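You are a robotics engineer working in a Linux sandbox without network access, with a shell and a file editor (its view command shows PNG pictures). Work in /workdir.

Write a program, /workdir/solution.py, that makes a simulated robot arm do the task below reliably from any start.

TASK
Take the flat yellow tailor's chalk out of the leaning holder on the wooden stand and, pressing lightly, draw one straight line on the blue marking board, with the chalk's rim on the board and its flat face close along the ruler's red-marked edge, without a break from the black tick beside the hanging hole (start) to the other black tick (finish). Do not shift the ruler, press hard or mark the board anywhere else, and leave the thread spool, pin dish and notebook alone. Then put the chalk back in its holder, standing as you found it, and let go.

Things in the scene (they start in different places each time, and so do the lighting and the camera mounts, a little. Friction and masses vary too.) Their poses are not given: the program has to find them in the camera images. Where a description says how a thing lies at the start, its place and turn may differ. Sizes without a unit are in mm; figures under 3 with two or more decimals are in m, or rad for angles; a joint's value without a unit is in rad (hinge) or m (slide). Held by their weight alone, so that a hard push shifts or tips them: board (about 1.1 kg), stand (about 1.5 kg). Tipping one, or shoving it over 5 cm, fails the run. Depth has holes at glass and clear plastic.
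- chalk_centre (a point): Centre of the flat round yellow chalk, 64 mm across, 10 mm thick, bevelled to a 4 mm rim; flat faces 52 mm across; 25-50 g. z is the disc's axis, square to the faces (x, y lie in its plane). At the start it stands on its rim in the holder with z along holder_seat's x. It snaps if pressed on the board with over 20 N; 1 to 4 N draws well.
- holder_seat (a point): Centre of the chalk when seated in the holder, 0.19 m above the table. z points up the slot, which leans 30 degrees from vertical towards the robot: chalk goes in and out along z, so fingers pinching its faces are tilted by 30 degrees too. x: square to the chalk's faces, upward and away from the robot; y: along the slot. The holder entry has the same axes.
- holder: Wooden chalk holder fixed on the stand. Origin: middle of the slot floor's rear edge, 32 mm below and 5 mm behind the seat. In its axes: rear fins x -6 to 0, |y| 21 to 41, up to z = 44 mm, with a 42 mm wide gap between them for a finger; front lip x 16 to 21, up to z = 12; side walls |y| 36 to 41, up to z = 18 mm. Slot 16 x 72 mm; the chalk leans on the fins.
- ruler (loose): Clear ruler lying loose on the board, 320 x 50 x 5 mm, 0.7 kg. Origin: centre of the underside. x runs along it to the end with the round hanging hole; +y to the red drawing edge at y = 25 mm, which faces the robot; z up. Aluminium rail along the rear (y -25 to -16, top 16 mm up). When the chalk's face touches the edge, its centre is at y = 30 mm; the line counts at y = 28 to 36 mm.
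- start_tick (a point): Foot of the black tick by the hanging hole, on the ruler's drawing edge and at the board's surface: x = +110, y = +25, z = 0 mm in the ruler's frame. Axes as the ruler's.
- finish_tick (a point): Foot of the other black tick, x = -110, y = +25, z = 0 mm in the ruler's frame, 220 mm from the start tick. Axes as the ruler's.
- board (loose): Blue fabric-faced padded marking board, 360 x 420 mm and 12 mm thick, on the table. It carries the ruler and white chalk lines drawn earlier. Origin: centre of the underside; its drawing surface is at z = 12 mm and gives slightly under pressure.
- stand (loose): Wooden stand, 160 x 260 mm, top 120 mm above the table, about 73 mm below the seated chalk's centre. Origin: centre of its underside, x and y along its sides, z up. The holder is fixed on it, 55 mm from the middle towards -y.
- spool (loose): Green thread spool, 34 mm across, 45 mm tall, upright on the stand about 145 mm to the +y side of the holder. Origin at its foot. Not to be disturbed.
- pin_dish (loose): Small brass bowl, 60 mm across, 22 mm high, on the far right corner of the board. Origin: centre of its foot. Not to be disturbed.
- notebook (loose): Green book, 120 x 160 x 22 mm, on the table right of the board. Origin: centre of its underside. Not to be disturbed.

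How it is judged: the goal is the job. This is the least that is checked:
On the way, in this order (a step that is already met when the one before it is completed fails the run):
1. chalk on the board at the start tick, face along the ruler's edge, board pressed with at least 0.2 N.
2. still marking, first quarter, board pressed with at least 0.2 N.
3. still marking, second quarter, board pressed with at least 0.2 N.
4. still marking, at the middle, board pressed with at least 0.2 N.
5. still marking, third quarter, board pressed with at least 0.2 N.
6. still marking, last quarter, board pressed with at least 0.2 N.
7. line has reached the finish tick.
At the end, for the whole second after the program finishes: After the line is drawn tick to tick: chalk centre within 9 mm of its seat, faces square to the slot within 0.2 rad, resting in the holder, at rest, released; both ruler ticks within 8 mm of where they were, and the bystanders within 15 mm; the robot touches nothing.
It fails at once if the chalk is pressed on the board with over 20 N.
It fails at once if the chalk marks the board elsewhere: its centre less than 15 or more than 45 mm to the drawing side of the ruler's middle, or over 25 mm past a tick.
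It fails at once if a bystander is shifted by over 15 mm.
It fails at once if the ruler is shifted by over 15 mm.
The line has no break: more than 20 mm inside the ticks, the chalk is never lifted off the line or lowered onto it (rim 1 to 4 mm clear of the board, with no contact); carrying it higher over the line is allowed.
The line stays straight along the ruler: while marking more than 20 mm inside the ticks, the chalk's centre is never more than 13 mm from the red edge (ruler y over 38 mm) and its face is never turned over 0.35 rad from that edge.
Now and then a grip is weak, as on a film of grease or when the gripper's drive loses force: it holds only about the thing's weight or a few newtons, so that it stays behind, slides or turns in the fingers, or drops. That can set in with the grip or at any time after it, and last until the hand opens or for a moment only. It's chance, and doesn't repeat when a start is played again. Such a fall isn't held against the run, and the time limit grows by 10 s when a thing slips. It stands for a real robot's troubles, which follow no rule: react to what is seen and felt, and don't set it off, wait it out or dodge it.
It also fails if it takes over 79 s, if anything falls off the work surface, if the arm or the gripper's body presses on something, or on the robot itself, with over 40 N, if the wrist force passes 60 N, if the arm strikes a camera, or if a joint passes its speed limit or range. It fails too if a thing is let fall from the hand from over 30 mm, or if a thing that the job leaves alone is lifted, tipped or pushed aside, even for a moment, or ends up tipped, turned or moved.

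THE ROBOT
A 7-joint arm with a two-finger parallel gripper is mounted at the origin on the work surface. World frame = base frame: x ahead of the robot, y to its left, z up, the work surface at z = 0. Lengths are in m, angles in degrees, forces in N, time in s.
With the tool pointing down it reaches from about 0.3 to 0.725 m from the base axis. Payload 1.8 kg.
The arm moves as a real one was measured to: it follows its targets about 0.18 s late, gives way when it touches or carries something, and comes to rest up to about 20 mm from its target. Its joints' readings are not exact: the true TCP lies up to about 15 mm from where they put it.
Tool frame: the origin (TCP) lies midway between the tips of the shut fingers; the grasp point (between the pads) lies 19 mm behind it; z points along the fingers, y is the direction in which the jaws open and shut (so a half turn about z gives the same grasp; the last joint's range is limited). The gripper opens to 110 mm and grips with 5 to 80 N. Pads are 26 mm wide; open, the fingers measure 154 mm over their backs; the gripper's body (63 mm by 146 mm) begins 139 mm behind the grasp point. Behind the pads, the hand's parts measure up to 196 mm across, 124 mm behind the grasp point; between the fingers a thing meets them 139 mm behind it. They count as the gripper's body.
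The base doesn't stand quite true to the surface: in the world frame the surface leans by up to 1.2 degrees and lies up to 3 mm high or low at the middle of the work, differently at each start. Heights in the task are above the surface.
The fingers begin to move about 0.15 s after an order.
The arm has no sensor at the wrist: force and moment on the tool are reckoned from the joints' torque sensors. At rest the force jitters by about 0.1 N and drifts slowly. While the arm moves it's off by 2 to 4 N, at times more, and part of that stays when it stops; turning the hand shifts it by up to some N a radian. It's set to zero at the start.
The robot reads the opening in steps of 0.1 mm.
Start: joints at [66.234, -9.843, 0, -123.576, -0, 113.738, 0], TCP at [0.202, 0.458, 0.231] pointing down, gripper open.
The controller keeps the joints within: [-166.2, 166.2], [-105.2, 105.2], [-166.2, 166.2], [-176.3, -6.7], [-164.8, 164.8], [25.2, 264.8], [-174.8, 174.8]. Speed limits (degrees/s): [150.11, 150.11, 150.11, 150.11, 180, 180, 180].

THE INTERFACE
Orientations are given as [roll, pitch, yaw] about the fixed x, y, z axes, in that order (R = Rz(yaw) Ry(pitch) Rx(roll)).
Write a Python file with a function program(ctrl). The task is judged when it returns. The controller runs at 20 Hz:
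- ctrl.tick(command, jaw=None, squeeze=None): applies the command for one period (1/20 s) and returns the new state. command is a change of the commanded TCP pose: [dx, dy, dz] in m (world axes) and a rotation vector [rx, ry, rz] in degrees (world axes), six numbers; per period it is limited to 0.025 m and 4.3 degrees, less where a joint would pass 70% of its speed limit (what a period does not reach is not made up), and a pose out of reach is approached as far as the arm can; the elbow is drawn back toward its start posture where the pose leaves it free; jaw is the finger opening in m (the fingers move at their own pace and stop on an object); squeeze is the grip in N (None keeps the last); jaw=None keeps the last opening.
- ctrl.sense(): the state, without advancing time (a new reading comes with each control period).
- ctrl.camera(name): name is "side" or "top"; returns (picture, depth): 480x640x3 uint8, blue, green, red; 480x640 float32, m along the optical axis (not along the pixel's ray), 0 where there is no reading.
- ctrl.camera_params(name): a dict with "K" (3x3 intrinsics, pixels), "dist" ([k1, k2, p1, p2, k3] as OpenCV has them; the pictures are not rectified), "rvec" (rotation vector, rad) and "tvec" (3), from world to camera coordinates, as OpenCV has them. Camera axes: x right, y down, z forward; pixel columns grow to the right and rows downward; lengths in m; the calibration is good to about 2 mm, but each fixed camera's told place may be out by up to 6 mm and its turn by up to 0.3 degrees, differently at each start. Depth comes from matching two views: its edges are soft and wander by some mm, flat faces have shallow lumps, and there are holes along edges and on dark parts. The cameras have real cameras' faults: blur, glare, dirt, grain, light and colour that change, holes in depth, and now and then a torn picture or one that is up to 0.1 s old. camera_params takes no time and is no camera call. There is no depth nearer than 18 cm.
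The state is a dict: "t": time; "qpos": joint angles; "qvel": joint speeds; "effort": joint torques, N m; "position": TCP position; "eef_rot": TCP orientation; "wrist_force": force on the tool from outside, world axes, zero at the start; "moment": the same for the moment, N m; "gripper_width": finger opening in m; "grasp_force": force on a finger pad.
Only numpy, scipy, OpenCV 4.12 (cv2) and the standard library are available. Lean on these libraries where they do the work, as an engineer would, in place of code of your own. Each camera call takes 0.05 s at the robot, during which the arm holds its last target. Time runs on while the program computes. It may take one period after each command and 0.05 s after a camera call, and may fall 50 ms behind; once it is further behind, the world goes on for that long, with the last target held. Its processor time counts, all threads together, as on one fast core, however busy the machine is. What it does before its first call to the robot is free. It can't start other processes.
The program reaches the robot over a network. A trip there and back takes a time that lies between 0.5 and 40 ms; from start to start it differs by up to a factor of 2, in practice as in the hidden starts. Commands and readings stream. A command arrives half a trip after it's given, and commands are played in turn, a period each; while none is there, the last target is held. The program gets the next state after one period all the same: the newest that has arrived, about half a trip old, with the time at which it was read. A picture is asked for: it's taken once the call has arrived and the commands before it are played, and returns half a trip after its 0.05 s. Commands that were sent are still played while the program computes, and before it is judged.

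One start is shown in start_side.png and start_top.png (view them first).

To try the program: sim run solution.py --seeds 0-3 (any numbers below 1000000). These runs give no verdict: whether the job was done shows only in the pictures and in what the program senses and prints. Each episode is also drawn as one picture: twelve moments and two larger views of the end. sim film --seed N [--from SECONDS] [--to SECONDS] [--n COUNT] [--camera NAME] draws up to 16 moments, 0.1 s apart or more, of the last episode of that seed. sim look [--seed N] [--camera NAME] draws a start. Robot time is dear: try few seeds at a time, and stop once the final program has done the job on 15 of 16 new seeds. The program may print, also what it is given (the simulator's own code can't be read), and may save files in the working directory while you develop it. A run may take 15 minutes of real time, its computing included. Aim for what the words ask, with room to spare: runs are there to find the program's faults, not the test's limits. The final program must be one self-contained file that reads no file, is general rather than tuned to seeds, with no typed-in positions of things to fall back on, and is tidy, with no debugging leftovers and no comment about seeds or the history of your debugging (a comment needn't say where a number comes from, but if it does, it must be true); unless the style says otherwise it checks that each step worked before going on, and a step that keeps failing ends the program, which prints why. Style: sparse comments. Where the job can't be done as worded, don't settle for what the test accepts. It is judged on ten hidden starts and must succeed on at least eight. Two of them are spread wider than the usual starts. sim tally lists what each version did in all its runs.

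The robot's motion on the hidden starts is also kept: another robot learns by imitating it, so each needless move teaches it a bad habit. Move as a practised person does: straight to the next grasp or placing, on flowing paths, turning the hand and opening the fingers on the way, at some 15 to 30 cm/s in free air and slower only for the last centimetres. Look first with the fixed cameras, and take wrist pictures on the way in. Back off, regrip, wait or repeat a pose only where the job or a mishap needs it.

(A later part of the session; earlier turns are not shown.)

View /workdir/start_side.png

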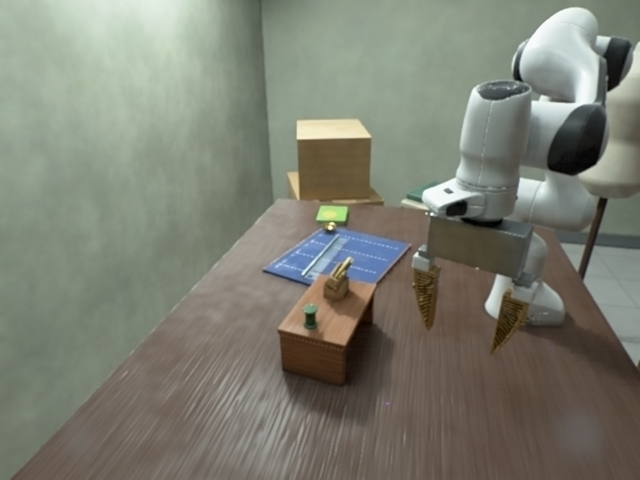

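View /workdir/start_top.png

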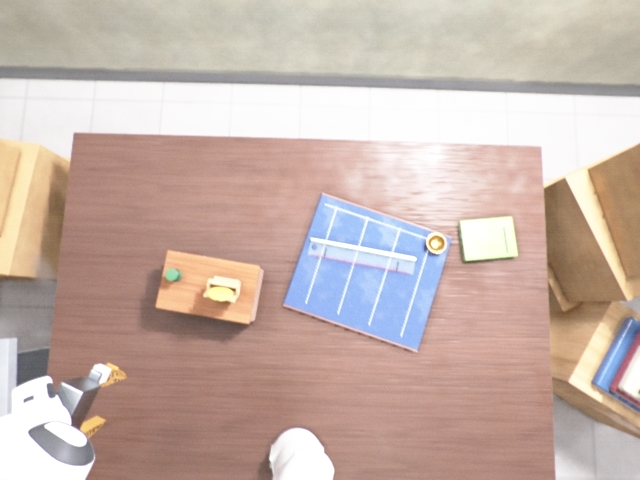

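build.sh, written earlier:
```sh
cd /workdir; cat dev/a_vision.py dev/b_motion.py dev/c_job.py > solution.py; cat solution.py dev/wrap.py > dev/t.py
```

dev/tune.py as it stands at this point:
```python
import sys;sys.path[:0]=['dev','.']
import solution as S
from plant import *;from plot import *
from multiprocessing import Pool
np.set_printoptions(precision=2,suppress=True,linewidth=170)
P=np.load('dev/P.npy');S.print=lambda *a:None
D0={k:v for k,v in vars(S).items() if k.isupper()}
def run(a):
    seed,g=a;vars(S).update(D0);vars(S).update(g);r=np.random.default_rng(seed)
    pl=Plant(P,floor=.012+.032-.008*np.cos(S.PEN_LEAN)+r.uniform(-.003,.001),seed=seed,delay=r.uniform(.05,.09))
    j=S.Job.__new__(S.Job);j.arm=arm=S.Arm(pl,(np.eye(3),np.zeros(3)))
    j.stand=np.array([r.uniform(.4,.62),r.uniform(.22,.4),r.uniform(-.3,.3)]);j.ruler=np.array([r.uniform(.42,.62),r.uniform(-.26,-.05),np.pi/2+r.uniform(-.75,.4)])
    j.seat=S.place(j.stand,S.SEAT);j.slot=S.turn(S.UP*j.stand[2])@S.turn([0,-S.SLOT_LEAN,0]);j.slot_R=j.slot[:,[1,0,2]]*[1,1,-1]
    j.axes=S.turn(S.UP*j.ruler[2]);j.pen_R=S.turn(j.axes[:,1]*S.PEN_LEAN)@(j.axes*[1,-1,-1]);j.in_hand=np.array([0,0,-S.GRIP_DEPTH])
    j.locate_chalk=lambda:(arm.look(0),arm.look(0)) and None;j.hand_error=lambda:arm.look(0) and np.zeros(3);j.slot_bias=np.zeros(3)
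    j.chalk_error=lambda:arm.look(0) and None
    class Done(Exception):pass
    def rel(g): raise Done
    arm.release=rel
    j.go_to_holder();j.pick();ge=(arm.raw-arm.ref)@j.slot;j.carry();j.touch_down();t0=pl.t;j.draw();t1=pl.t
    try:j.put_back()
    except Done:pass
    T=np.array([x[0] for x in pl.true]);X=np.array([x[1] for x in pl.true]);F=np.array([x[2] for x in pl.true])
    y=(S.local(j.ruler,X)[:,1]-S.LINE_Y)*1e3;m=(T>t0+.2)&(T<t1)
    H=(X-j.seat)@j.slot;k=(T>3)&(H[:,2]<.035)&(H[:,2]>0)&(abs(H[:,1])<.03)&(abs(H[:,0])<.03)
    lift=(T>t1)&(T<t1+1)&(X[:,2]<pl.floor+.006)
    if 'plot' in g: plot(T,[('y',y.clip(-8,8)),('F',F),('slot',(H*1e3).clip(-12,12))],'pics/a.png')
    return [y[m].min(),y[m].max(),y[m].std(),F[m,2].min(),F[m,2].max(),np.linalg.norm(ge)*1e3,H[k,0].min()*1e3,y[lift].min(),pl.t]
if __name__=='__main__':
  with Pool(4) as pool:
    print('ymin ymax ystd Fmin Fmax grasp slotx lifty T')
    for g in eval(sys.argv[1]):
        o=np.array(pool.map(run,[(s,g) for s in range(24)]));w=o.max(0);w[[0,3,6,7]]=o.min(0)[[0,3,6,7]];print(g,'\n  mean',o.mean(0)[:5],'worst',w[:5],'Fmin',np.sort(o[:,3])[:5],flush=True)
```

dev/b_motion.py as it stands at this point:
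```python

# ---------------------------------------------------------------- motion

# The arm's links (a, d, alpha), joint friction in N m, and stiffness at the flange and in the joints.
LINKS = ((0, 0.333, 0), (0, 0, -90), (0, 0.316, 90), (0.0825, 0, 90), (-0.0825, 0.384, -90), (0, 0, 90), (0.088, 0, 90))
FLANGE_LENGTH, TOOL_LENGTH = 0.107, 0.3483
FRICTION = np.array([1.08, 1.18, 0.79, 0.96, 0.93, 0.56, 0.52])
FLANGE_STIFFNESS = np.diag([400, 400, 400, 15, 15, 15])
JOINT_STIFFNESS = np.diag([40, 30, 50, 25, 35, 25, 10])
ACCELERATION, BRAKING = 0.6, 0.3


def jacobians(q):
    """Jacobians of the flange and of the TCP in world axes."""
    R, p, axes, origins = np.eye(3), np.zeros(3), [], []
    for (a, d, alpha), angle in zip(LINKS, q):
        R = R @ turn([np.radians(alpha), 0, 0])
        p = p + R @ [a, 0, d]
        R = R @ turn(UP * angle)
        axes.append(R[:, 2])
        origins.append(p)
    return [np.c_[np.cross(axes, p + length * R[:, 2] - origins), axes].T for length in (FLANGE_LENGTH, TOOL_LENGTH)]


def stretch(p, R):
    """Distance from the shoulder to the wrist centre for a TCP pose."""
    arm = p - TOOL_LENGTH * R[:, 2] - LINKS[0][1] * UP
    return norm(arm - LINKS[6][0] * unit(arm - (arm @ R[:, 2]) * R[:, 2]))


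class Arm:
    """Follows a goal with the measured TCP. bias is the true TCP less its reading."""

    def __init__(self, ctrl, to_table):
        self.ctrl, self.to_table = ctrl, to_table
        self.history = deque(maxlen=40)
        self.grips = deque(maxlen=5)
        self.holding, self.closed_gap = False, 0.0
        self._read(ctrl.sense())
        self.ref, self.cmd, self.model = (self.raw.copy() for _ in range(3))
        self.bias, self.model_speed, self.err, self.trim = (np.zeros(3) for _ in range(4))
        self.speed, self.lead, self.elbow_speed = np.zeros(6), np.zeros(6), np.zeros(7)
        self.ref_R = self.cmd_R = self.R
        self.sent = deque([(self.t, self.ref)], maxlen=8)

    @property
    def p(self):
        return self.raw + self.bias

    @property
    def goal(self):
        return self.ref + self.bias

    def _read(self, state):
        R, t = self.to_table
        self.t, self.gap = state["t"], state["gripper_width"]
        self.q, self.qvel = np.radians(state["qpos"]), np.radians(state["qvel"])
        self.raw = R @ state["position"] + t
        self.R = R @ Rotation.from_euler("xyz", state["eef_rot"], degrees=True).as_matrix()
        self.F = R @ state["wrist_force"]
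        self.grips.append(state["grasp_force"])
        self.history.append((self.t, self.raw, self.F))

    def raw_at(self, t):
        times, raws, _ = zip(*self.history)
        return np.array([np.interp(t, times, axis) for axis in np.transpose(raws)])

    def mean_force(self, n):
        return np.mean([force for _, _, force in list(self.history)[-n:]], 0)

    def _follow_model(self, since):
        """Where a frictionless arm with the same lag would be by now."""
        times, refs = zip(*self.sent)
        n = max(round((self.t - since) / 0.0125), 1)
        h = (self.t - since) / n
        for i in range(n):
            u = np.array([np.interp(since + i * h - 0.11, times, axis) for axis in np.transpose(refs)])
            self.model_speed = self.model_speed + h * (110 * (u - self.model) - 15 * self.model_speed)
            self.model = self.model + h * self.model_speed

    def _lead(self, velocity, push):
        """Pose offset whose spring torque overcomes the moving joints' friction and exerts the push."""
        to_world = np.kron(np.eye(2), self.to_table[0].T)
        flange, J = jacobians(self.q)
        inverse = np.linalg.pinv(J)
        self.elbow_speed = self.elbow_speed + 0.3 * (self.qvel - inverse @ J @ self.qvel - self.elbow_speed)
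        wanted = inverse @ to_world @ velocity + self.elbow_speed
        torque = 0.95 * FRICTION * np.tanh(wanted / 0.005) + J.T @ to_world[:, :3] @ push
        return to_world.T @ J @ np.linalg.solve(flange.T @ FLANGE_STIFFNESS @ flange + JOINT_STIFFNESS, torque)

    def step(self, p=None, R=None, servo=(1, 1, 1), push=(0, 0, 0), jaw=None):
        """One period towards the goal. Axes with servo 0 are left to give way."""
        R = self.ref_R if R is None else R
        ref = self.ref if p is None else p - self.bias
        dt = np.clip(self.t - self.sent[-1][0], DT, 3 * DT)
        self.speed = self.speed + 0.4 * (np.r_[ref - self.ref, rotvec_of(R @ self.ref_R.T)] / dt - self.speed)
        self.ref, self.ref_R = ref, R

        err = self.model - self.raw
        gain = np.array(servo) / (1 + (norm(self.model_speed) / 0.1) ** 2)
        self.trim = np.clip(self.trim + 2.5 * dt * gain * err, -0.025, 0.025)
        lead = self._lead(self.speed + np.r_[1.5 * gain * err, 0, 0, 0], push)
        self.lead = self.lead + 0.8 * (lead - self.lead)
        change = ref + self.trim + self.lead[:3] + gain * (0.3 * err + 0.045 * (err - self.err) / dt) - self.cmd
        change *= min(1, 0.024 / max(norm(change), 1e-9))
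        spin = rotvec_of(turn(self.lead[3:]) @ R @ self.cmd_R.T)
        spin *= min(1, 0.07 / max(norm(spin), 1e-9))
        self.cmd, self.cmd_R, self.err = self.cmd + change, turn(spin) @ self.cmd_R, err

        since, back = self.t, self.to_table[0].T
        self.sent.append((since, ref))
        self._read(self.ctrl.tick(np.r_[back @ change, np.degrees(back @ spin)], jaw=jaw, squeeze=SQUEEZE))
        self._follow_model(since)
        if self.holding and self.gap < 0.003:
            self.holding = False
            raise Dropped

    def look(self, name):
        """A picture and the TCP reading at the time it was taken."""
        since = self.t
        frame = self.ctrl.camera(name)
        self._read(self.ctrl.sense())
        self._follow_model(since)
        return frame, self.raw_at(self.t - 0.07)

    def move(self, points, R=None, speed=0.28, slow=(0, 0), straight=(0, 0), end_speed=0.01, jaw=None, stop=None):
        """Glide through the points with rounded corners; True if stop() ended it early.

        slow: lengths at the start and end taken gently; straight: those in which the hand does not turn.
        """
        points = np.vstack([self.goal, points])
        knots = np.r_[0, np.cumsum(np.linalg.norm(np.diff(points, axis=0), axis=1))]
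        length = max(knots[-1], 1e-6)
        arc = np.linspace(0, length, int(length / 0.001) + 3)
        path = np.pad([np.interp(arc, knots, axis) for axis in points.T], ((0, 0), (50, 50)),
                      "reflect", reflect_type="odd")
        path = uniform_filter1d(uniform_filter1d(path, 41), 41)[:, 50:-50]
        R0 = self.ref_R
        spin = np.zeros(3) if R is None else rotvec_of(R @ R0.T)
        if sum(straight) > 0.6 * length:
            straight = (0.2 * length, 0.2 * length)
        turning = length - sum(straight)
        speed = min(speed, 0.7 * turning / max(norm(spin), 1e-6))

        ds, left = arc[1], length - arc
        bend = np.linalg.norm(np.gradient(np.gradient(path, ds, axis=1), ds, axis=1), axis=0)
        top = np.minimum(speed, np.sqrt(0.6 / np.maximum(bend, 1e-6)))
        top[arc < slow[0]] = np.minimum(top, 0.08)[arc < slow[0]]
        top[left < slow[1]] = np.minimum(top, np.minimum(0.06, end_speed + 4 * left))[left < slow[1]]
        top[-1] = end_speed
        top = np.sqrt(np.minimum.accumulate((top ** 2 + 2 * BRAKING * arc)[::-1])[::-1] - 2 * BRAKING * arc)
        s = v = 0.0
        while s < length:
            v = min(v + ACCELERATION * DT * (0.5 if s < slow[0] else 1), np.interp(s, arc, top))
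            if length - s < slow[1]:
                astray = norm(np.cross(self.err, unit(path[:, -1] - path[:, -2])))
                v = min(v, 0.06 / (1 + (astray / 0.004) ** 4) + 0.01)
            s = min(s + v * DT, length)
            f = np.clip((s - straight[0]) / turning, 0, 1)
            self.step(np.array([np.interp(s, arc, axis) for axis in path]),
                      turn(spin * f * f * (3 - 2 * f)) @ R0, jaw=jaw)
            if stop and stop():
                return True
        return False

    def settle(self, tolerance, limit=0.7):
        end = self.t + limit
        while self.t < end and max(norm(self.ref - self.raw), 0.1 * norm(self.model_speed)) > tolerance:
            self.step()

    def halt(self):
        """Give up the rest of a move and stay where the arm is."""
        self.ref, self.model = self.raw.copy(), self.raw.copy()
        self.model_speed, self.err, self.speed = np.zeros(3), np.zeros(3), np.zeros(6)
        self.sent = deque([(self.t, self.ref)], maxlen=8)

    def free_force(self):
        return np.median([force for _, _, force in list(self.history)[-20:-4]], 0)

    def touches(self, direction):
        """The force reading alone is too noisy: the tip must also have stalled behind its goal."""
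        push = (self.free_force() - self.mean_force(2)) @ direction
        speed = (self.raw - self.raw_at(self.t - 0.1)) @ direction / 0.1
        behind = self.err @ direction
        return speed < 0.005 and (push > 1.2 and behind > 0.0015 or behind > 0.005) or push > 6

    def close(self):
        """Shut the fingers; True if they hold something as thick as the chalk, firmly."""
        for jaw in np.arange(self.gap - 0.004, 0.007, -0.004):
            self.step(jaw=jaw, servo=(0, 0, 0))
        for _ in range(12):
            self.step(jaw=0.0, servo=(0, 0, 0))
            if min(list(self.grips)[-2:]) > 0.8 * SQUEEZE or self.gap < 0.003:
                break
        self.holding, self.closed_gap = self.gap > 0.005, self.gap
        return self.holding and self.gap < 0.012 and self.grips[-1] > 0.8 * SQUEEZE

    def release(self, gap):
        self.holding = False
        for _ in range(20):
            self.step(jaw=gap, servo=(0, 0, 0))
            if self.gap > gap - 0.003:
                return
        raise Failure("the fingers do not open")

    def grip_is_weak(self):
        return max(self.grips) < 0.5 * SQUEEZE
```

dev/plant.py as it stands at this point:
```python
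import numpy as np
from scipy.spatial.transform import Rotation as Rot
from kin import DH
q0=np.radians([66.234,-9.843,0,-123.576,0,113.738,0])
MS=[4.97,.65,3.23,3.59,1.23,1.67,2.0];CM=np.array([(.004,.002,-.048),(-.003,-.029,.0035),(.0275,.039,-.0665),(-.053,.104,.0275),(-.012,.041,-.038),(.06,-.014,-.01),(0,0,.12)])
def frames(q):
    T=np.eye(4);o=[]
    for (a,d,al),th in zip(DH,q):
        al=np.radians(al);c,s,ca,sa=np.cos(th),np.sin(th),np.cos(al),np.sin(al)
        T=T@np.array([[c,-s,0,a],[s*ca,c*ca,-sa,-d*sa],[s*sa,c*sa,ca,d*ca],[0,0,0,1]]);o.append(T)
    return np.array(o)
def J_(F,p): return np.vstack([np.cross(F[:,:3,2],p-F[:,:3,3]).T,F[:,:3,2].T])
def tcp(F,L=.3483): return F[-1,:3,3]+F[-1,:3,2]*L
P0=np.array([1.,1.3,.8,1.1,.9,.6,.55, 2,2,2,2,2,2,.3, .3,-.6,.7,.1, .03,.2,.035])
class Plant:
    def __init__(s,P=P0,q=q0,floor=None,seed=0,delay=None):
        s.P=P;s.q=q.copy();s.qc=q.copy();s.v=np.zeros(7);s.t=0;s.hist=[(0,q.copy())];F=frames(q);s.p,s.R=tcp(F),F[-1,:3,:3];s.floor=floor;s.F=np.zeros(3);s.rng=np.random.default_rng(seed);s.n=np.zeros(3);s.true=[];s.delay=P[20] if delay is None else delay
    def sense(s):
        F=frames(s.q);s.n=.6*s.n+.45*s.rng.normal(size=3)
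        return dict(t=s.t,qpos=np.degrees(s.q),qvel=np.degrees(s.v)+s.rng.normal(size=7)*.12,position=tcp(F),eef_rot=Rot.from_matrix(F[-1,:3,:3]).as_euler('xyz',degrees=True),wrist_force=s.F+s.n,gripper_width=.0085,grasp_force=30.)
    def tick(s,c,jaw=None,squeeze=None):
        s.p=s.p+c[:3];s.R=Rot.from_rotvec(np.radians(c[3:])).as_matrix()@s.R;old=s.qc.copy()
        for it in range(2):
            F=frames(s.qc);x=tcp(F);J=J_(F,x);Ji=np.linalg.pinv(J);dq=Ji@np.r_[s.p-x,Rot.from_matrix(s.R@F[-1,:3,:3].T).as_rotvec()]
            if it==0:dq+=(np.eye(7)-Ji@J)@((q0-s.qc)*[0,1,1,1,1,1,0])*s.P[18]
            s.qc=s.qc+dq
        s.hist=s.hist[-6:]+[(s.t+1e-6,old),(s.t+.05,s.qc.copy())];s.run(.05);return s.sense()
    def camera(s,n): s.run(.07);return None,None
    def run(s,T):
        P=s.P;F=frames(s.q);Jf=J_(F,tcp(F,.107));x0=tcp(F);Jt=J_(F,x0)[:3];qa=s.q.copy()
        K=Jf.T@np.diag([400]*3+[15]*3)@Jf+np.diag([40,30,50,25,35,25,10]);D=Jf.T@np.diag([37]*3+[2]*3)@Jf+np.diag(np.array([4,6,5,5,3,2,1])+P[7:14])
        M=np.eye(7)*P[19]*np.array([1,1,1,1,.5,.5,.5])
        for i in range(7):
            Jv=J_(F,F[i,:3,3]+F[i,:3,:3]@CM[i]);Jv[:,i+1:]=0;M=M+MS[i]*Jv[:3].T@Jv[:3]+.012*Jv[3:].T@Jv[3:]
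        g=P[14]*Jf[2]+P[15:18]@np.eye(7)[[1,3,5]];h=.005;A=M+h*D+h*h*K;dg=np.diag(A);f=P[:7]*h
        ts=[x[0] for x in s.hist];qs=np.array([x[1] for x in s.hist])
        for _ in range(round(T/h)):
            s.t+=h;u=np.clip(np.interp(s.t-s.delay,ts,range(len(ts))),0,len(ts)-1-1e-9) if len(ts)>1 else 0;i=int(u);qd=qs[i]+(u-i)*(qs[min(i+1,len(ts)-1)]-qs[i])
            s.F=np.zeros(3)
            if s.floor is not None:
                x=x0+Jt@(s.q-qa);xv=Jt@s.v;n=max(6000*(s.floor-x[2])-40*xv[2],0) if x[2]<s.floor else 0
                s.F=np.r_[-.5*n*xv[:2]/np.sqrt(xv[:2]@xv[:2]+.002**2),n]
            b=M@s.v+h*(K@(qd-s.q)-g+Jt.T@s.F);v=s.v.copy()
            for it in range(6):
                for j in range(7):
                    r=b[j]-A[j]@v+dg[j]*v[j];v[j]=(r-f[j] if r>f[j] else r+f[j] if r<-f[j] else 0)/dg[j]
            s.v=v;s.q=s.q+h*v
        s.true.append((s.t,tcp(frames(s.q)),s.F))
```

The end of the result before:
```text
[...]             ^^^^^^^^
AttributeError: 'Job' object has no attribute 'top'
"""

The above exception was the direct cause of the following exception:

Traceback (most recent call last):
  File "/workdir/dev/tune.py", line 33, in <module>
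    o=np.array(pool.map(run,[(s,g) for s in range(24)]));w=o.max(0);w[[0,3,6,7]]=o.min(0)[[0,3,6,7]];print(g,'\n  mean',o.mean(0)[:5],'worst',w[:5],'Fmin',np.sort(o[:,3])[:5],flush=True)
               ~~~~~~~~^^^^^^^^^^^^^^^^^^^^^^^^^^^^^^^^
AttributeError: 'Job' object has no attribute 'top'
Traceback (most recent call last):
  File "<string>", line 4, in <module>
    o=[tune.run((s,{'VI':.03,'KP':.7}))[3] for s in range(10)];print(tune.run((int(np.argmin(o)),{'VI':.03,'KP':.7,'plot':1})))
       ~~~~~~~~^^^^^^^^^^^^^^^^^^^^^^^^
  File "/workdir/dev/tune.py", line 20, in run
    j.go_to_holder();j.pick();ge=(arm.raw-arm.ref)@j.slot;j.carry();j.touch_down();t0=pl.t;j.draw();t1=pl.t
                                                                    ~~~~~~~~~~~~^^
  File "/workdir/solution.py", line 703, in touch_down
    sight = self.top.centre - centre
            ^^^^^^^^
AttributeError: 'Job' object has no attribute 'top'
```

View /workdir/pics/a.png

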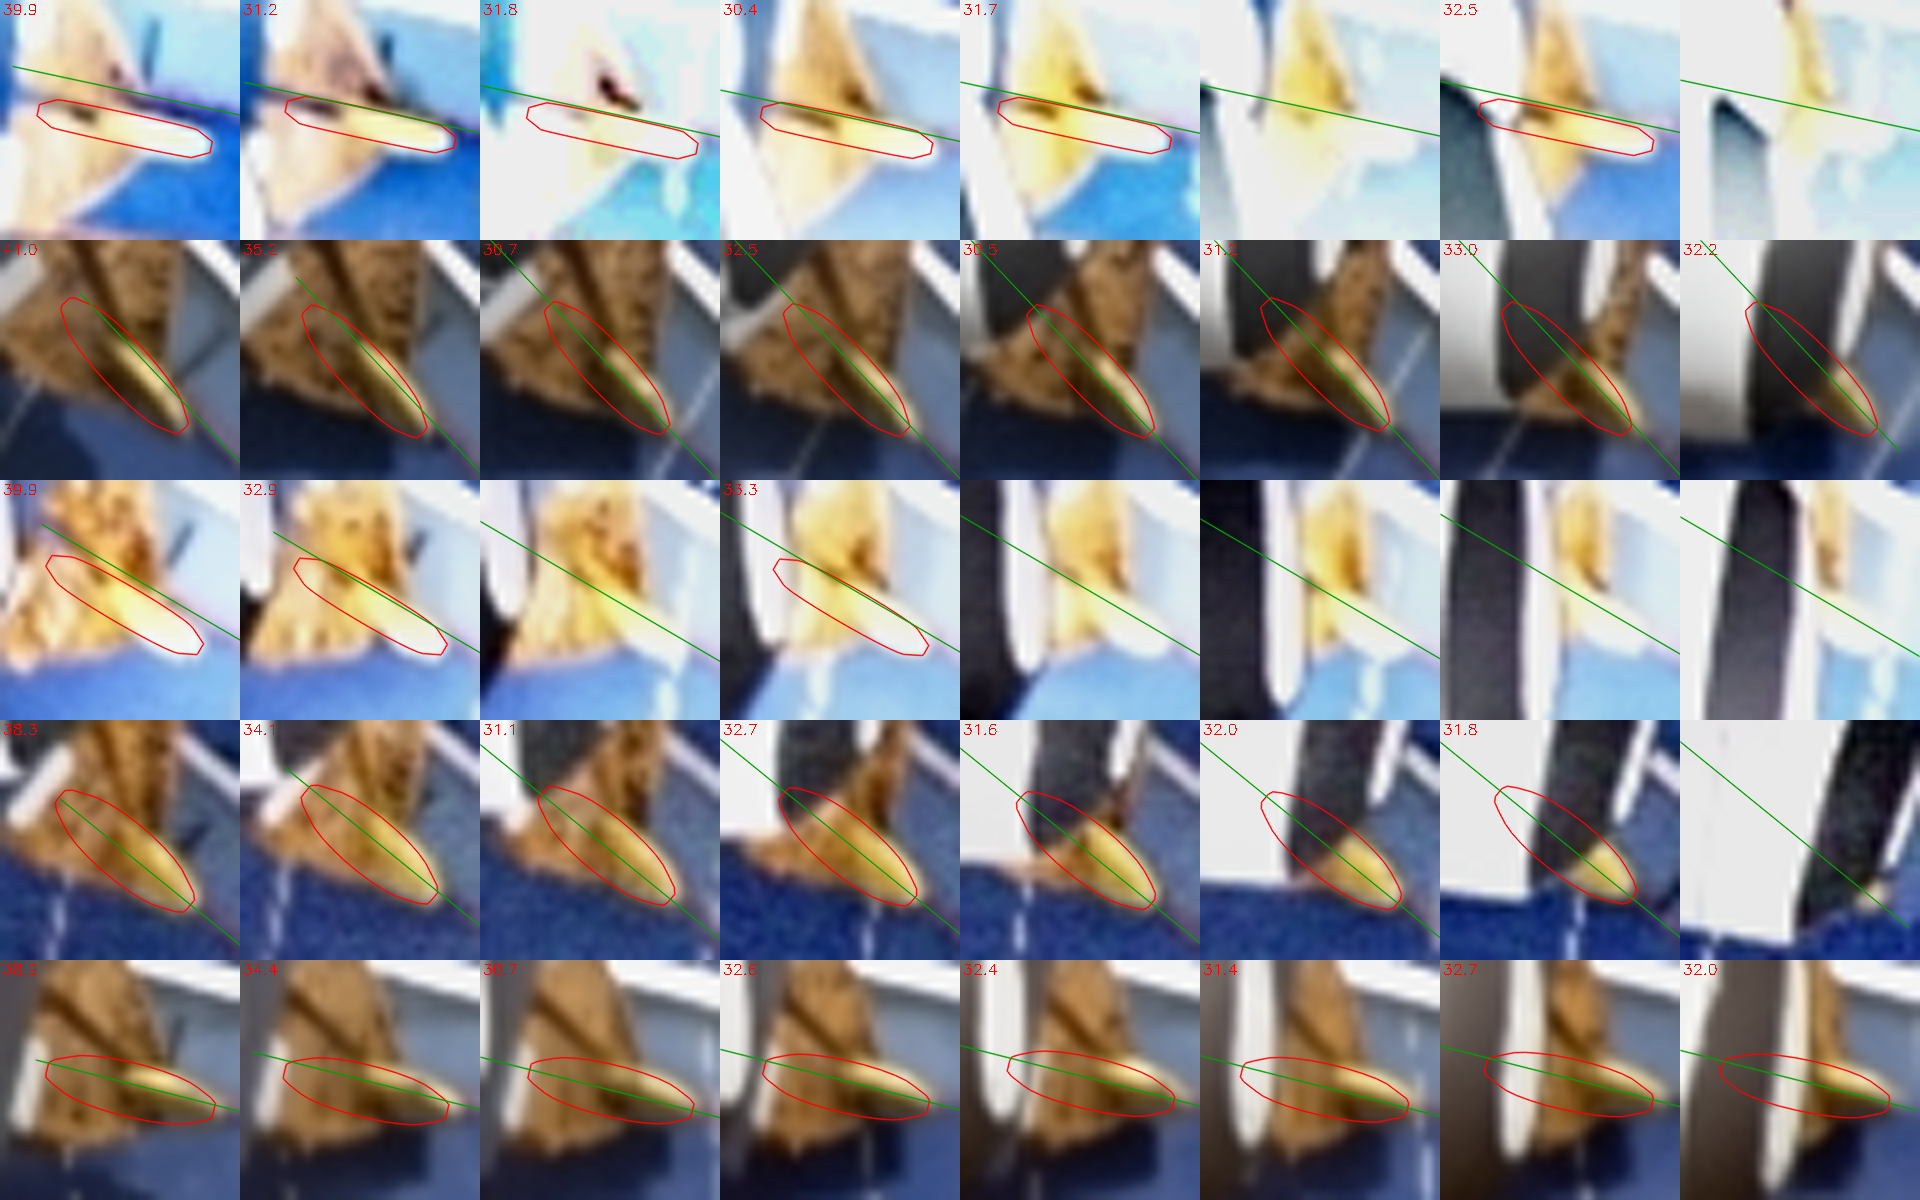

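```bash
cd /workdir; export OMP_NUM_THREADS=1 OPENBLAS_NUM_THREADS=1; sed -i "s/    class Done/    j.top=type('C',(),{'centre':np.array([.55,-.04,100])})\n    class Done/" dev/tune.py; python3 dev/tune.py "[{},{'VI':.03},{'VI':.03,'KP':.5},{'VI':.03,'KP':1},{'VI':.03,'KP':1,'LO':2},{'VI':.03,'KP':.7,'ACC':.08},{'VI':.03,'KP':.7,'V0':.01},{'VI':.03,'KP':.7,'DRAG':.2},{'VI':.03,'KP':.7,'VD':.02},{'VI':.03,'KP':.7,'KI':.4}]"; python3 -c "
import sys;sys.path[:0]=['dev','.']
import tune,numpy as np
o=[tune.run((s,{'VI':.03,'KP':.7}))[3] for s in range(10)];print(tune.run((int(np.argmin(o)),{'VI':.03,'KP':.7,'plot':1})))"
```

View /workdir/pics/a.png

```text
ymin ymax ystd Fmin Fmax grasp slotx lifty T
{} 
  mean [-0.97  0.79  0.42  1.65  3.69] worst [-1.98  1.29  0.69  0.17  5.63] Fmin [0.17 0.34 0.35 0.42 0.51]
{'VI': 0.03} 
  mean [-1.    0.83  0.44  1.79  3.74] worst [-1.96  1.35  0.68  0.2   5.77] Fmin [0.2  0.42 0.47 0.5  0.58]
{'VI': 0.03, 'KP': 0.5} 
  mean [-0.97  0.8   0.41  1.44  3.77] worst [-1.85  1.25  0.66  0.    5.1 ] Fmin [0.   0.24 0.63 0.64 0.78]
{'VI': 0.03, 'KP': 1} 
  mean [-0.99  0.96  0.44  0.66  5.21] worst [-1.91  1.63  0.71  0.    6.78] Fmin [0.   0.   0.   0.07 0.15]
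{'VI': 0.03, 'KP': 1, 'LO': 2} 
  mean [-1.05  1.08  0.47  0.05  6.03] worst [-1.89  1.93  0.77  0.    8.24] Fmin [0. 0. 0. 0. 0.]
{'VI': 0.03, 'KP': 0.7, 'ACC': 0.08} 
  mean [-1.21  0.86  0.46  1.11  4.34] worst [-2.64  1.48  0.8   0.    5.64] Fmin [0.   0.24 0.41 0.54 0.55]
{'VI': 0.03, 'KP': 0.7, 'V0': 0.01} 
  mean [-1.03  0.88  0.44  1.17  4.28] worst [-1.84  1.44  0.69  0.01  5.61] Fmin [0.01 0.46 0.67 0.69 0.69]
{'VI': 0.03, 'KP': 0.7, 'DRAG': 0.2} 
  mean [-1.17  0.85  0.46  1.15  4.28] worst [-1.88  1.41  0.66  0.    5.66] Fmin [0.   0.05 0.26 0.32 0.55]
{'VI': 0.03, 'KP': 0.7, 'VD': 0.02} 
  mean [-1.03  0.84  0.43  1.1   4.26] worst [-1.78  1.41  0.68  0.    5.73] Fmin [0.   0.   0.23 0.24 0.51]
{'VI': 0.03, 'KP': 0.7, 'KI': 0.4} 
  mean [-0.97  0.84  0.42  1.2   4.16] worst [-1.85  1.34  0.68  0.    5.54] Fmin [0.   0.09 0.34 0.51 0.68]
[np.float64(-0.6289827242882372), np.float64(0.6443801818182548), np.float64(0.28922004507051063), np.float64(0.24406807081160978), np.float64(4.204231112787614), np.float64(0.7584330861507604), np.float64(-0.17516363474716748), np.float64(-1.3774785921583341), 20.410000000000224]
```

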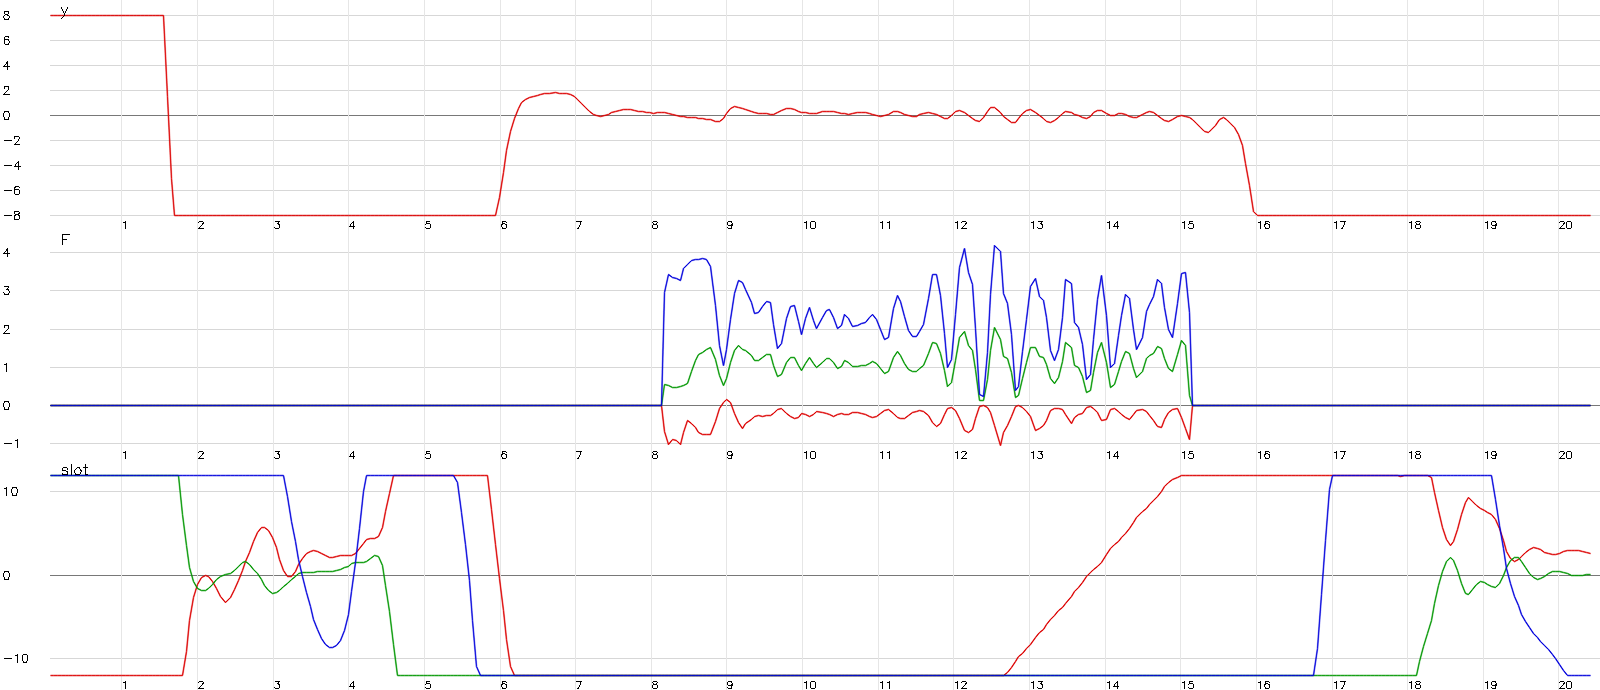

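```bash
cd /workdir; export OMP_NUM_THREADS=1 OPENBLAS_NUM_THREADS=1; python3 - <<'E'
s=open('dev/b_motion.py').read()
s=s.replace("0.95 * FRICTION * np.tanh(wanted / 0.005)","(COMP if push[2] else .95) * FRICTION * np.tanh(wanted / (W0 if push[2] else .005))").replace("np.r_[1.5 * gain * err, 0, 0, 0], push)","np.r_[(LAM if push[2] else 1.5) * gain * err + np.array([0,0,VZ*push[2]/2.6]), 0, 0, 0], push)").replace("+ self.elbow_speed\n","+ self.elbow_speed*(NUL if push[2] else 1)\n")
open('dev/b_motion.py','w').write(s)
s=open('dev/c_job.py').read()
open('dev/c_job.py','w').write(s.replace("=2,0,.9,0","=2,.03,.9,0")+"COMP,W0,LAM,VZ,NUL=.95,.005,1.5,0,1\n")
s=open('dev/plant.py').read()
s=s.replace("tcp(frames(s.q)),s.F))","tcp(frames(s.q)),s.F,s.v))")
open('dev/plant.py','w').write(s)
s=open('dev/tune.py').read()
s=s.replace("('slot',(H*1e3).clip(-12,12))],'pics/a.png')","('v',np.degrees([x[3] for x in pl.true]).clip(-2,2))],'pics/t%d.png'%g['plot'],H=160)")
open('dev/tune.py','w').write(s)
E
sh dev/build.sh; python3 dev/tune.py "[{'COMP':.7},{'W0':.015},{'W0':.002},{'LAM':0},{'VZ':.001},{'VZ':.003},{'NUL':0},{'ACC':.08},{'ACC':.015}]"; python3 -c "
import sys;sys.path[:0]=['dev','.']
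import tune,numpy as np,cv2
o=[tune.run((s,{}))[3] for s in range(24)]
for i,s in enumerate(np.argsort(o)[:3]):tune.run((int(s),{'plot':i}))
cv2.imwrite('pics/a.png',np.vstack([cv2.imread('pics/t%d.png'%i) for i in range(3)]))"
```

View /workdir/pics/a.png

```text
ymin ymax ystd Fmin Fmax grasp slotx lifty T
{'COMP': 0.7} 
  mean [-0.89  1.08  0.51  1.67  4.02] worst [-1.68  2.14  0.82  0.    5.35] Fmin [0.   0.   0.08 0.14 0.24]
{'W0': 0.015} 
  mean [-1.03  1.04  0.51  1.67  4.31] worst [-1.79  2.14  0.91  0.    5.36] Fmin [0.   0.   0.   0.04 0.36]
{'W0': 0.002} 
  mean [-0.98  0.71  0.39  2.03  3.57] worst [-1.64  1.21  0.62  1.34  5.4 ] Fmin [1.34 1.57 1.61 1.65 1.68]
{'LAM': 0} 
  mean [-1.03  0.86  0.45  1.77  3.8 ] worst [-1.83  1.56  0.67  0.34  5.57] Fmin [0.34 0.44 0.48 0.53 0.65]
{'VZ': 0.001} 
  mean [-1.05  0.84  0.47  1.85  4.04] worst [-1.96  1.37  0.69  0.48  5.97] Fmin [0.48 0.55 0.59 0.69 0.74]
{'VZ': 0.003} 
  mean [-1.18  0.95  0.52  1.9   4.51] worst [-1.97  2.06  0.85  0.7   6.82] Fmin [0.7  0.82 0.99 1.01 1.04]
{'NUL': 0} 
  mean [-1.2   0.85  0.53  1.78  3.92] worst [-2.39  1.33  0.94  0.13  5.5 ] Fmin [0.13 0.36 0.57 0.67 0.71]
{'ACC': 0.08} 
  mean [-1.23  0.8   0.46  1.71  3.67] worst [-2.67  1.31  0.81  0.3   5.19] Fmin [0.3  0.32 0.34 0.43 0.57]
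{'ACC': 0.015} 
  mean [-0.75  0.83  0.38  1.78  3.86] worst [-1.24  1.61  0.58  0.29  5.76] Fmin [0.29 0.64 0.65 0.73 0.79]
```

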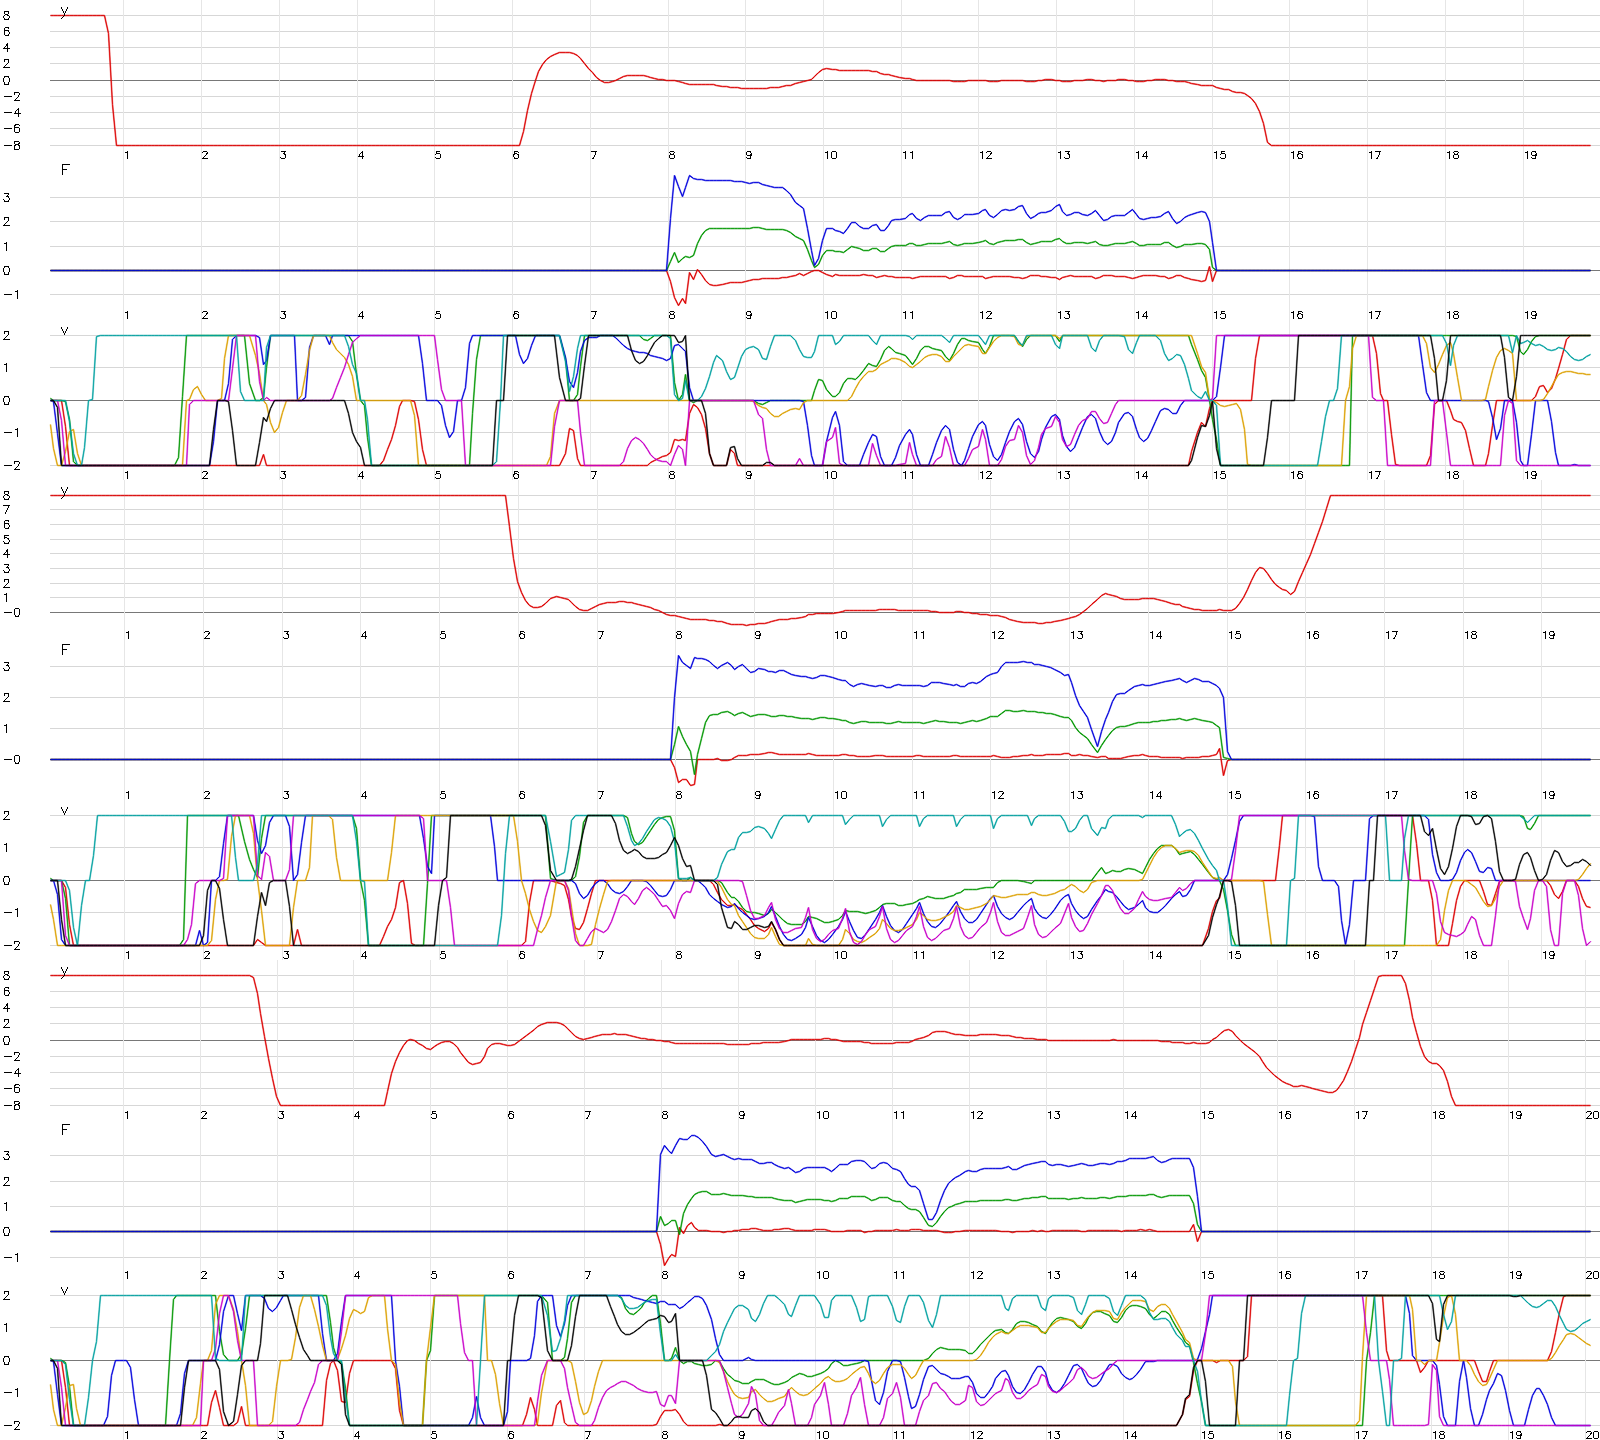

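```bash
cd /workdir; export OMP_NUM_THREADS=1 OPENBLAS_NUM_THREADS=1; python3 - <<'E'
s=open('dev/plant.py').read()
s=s.replace("x=x0+Jt@(s.q-qa);","x=x0+Jt@(s.q-qa);x[2]+=s.slope*(x[1]+.1);").replace("s.true=[];","s.true=[];s.slope=s.rng.uniform(-.01,.01);")
open('dev/plant.py','w').write(s)
E
python3 dev/tune.py "[{'W0':.002},{'W0':.001},{'W0':.001,'COMP':1.},{'W0':.002,'COMP':1.},{'W0':.002,'VZ':.0005},{'W0':.001,'VZ':.0005},{'W0':.002,'VZ':.001},{'W0':.002,'KI':.5},{'W0':.002,'LAM':3},{'W0':.002,'PRESS':2.9}]"
```

```text
ymin ymax ystd Fmin Fmax grasp slotx lifty T
{'W0': 0.002} 
  mean [-0.97  0.7   0.38  2.11  3.52] worst [-1.66  1.28  0.63  1.24  5.4 ] Fmin [1.24 1.72 1.74 1.87 1.88]
{'W0': 0.001} 
  mean [-0.98  0.66  0.37  2.18  3.48] worst [-1.72  1.26  0.66  1.79  4.68] Fmin [1.79 1.83 1.91 1.93 1.97]
{'W0': 0.001, 'COMP': 1.0} 
  mean [-1.01  0.63  0.36  2.17  3.45] worst [-1.78  1.32  0.69  1.82  4.36] Fmin [1.82 1.83 1.89 1.94 1.96]
{'W0': 0.002, 'COMP': 1.0} 
  mean [-1.    0.66  0.37  2.13  3.49] worst [-1.7   1.3   0.65  1.4   5.31] Fmin [1.4  1.87 1.93 1.93 1.94]
{'W0': 0.002, 'VZ': 0.0005} 
  mean [-0.99  0.73  0.4   2.16  3.62] worst [-1.67  1.29  0.64  1.46  5.66] Fmin [1.46 1.84 1.89 1.9  1.94]
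{'W0': 0.001, 'VZ': 0.0005} 
  mean [-1.01  0.69  0.38  2.18  3.58] worst [-1.72  1.26  0.66  1.81  5.48] Fmin [1.81 1.83 1.93 1.94 1.97]
{'W0': 0.002, 'VZ': 0.001} 
  mean [-1.02  0.76  0.41  2.14  3.81] worst [-1.68  1.29  0.64  1.44  5.86] Fmin [1.44 1.61 1.85 1.86 1.9 ]
{'W0': 0.002, 'KI': 0.5} 
  mean [-0.97  0.69  0.38  2.19  3.51] worst [-1.66  1.27  0.63  1.39  5.4 ] Fmin [1.39 1.81 1.81 1.88 1.89]
{'W0': 0.002, 'LAM': 3} 
  mean [-0.97  0.68  0.38  2.13  3.51] worst [-1.82  1.27  0.66  1.28  4.95] Fmin [1.28 1.74 1.87 1.95 1.96]
{'W0': 0.002, 'PRESS': 2.9} 
  mean [-0.97  0.69  0.38  2.41  3.74] worst [-1.64  1.26  0.64  1.52  5.59] Fmin [1.52 2.02 2.11 2.13 2.14]
```

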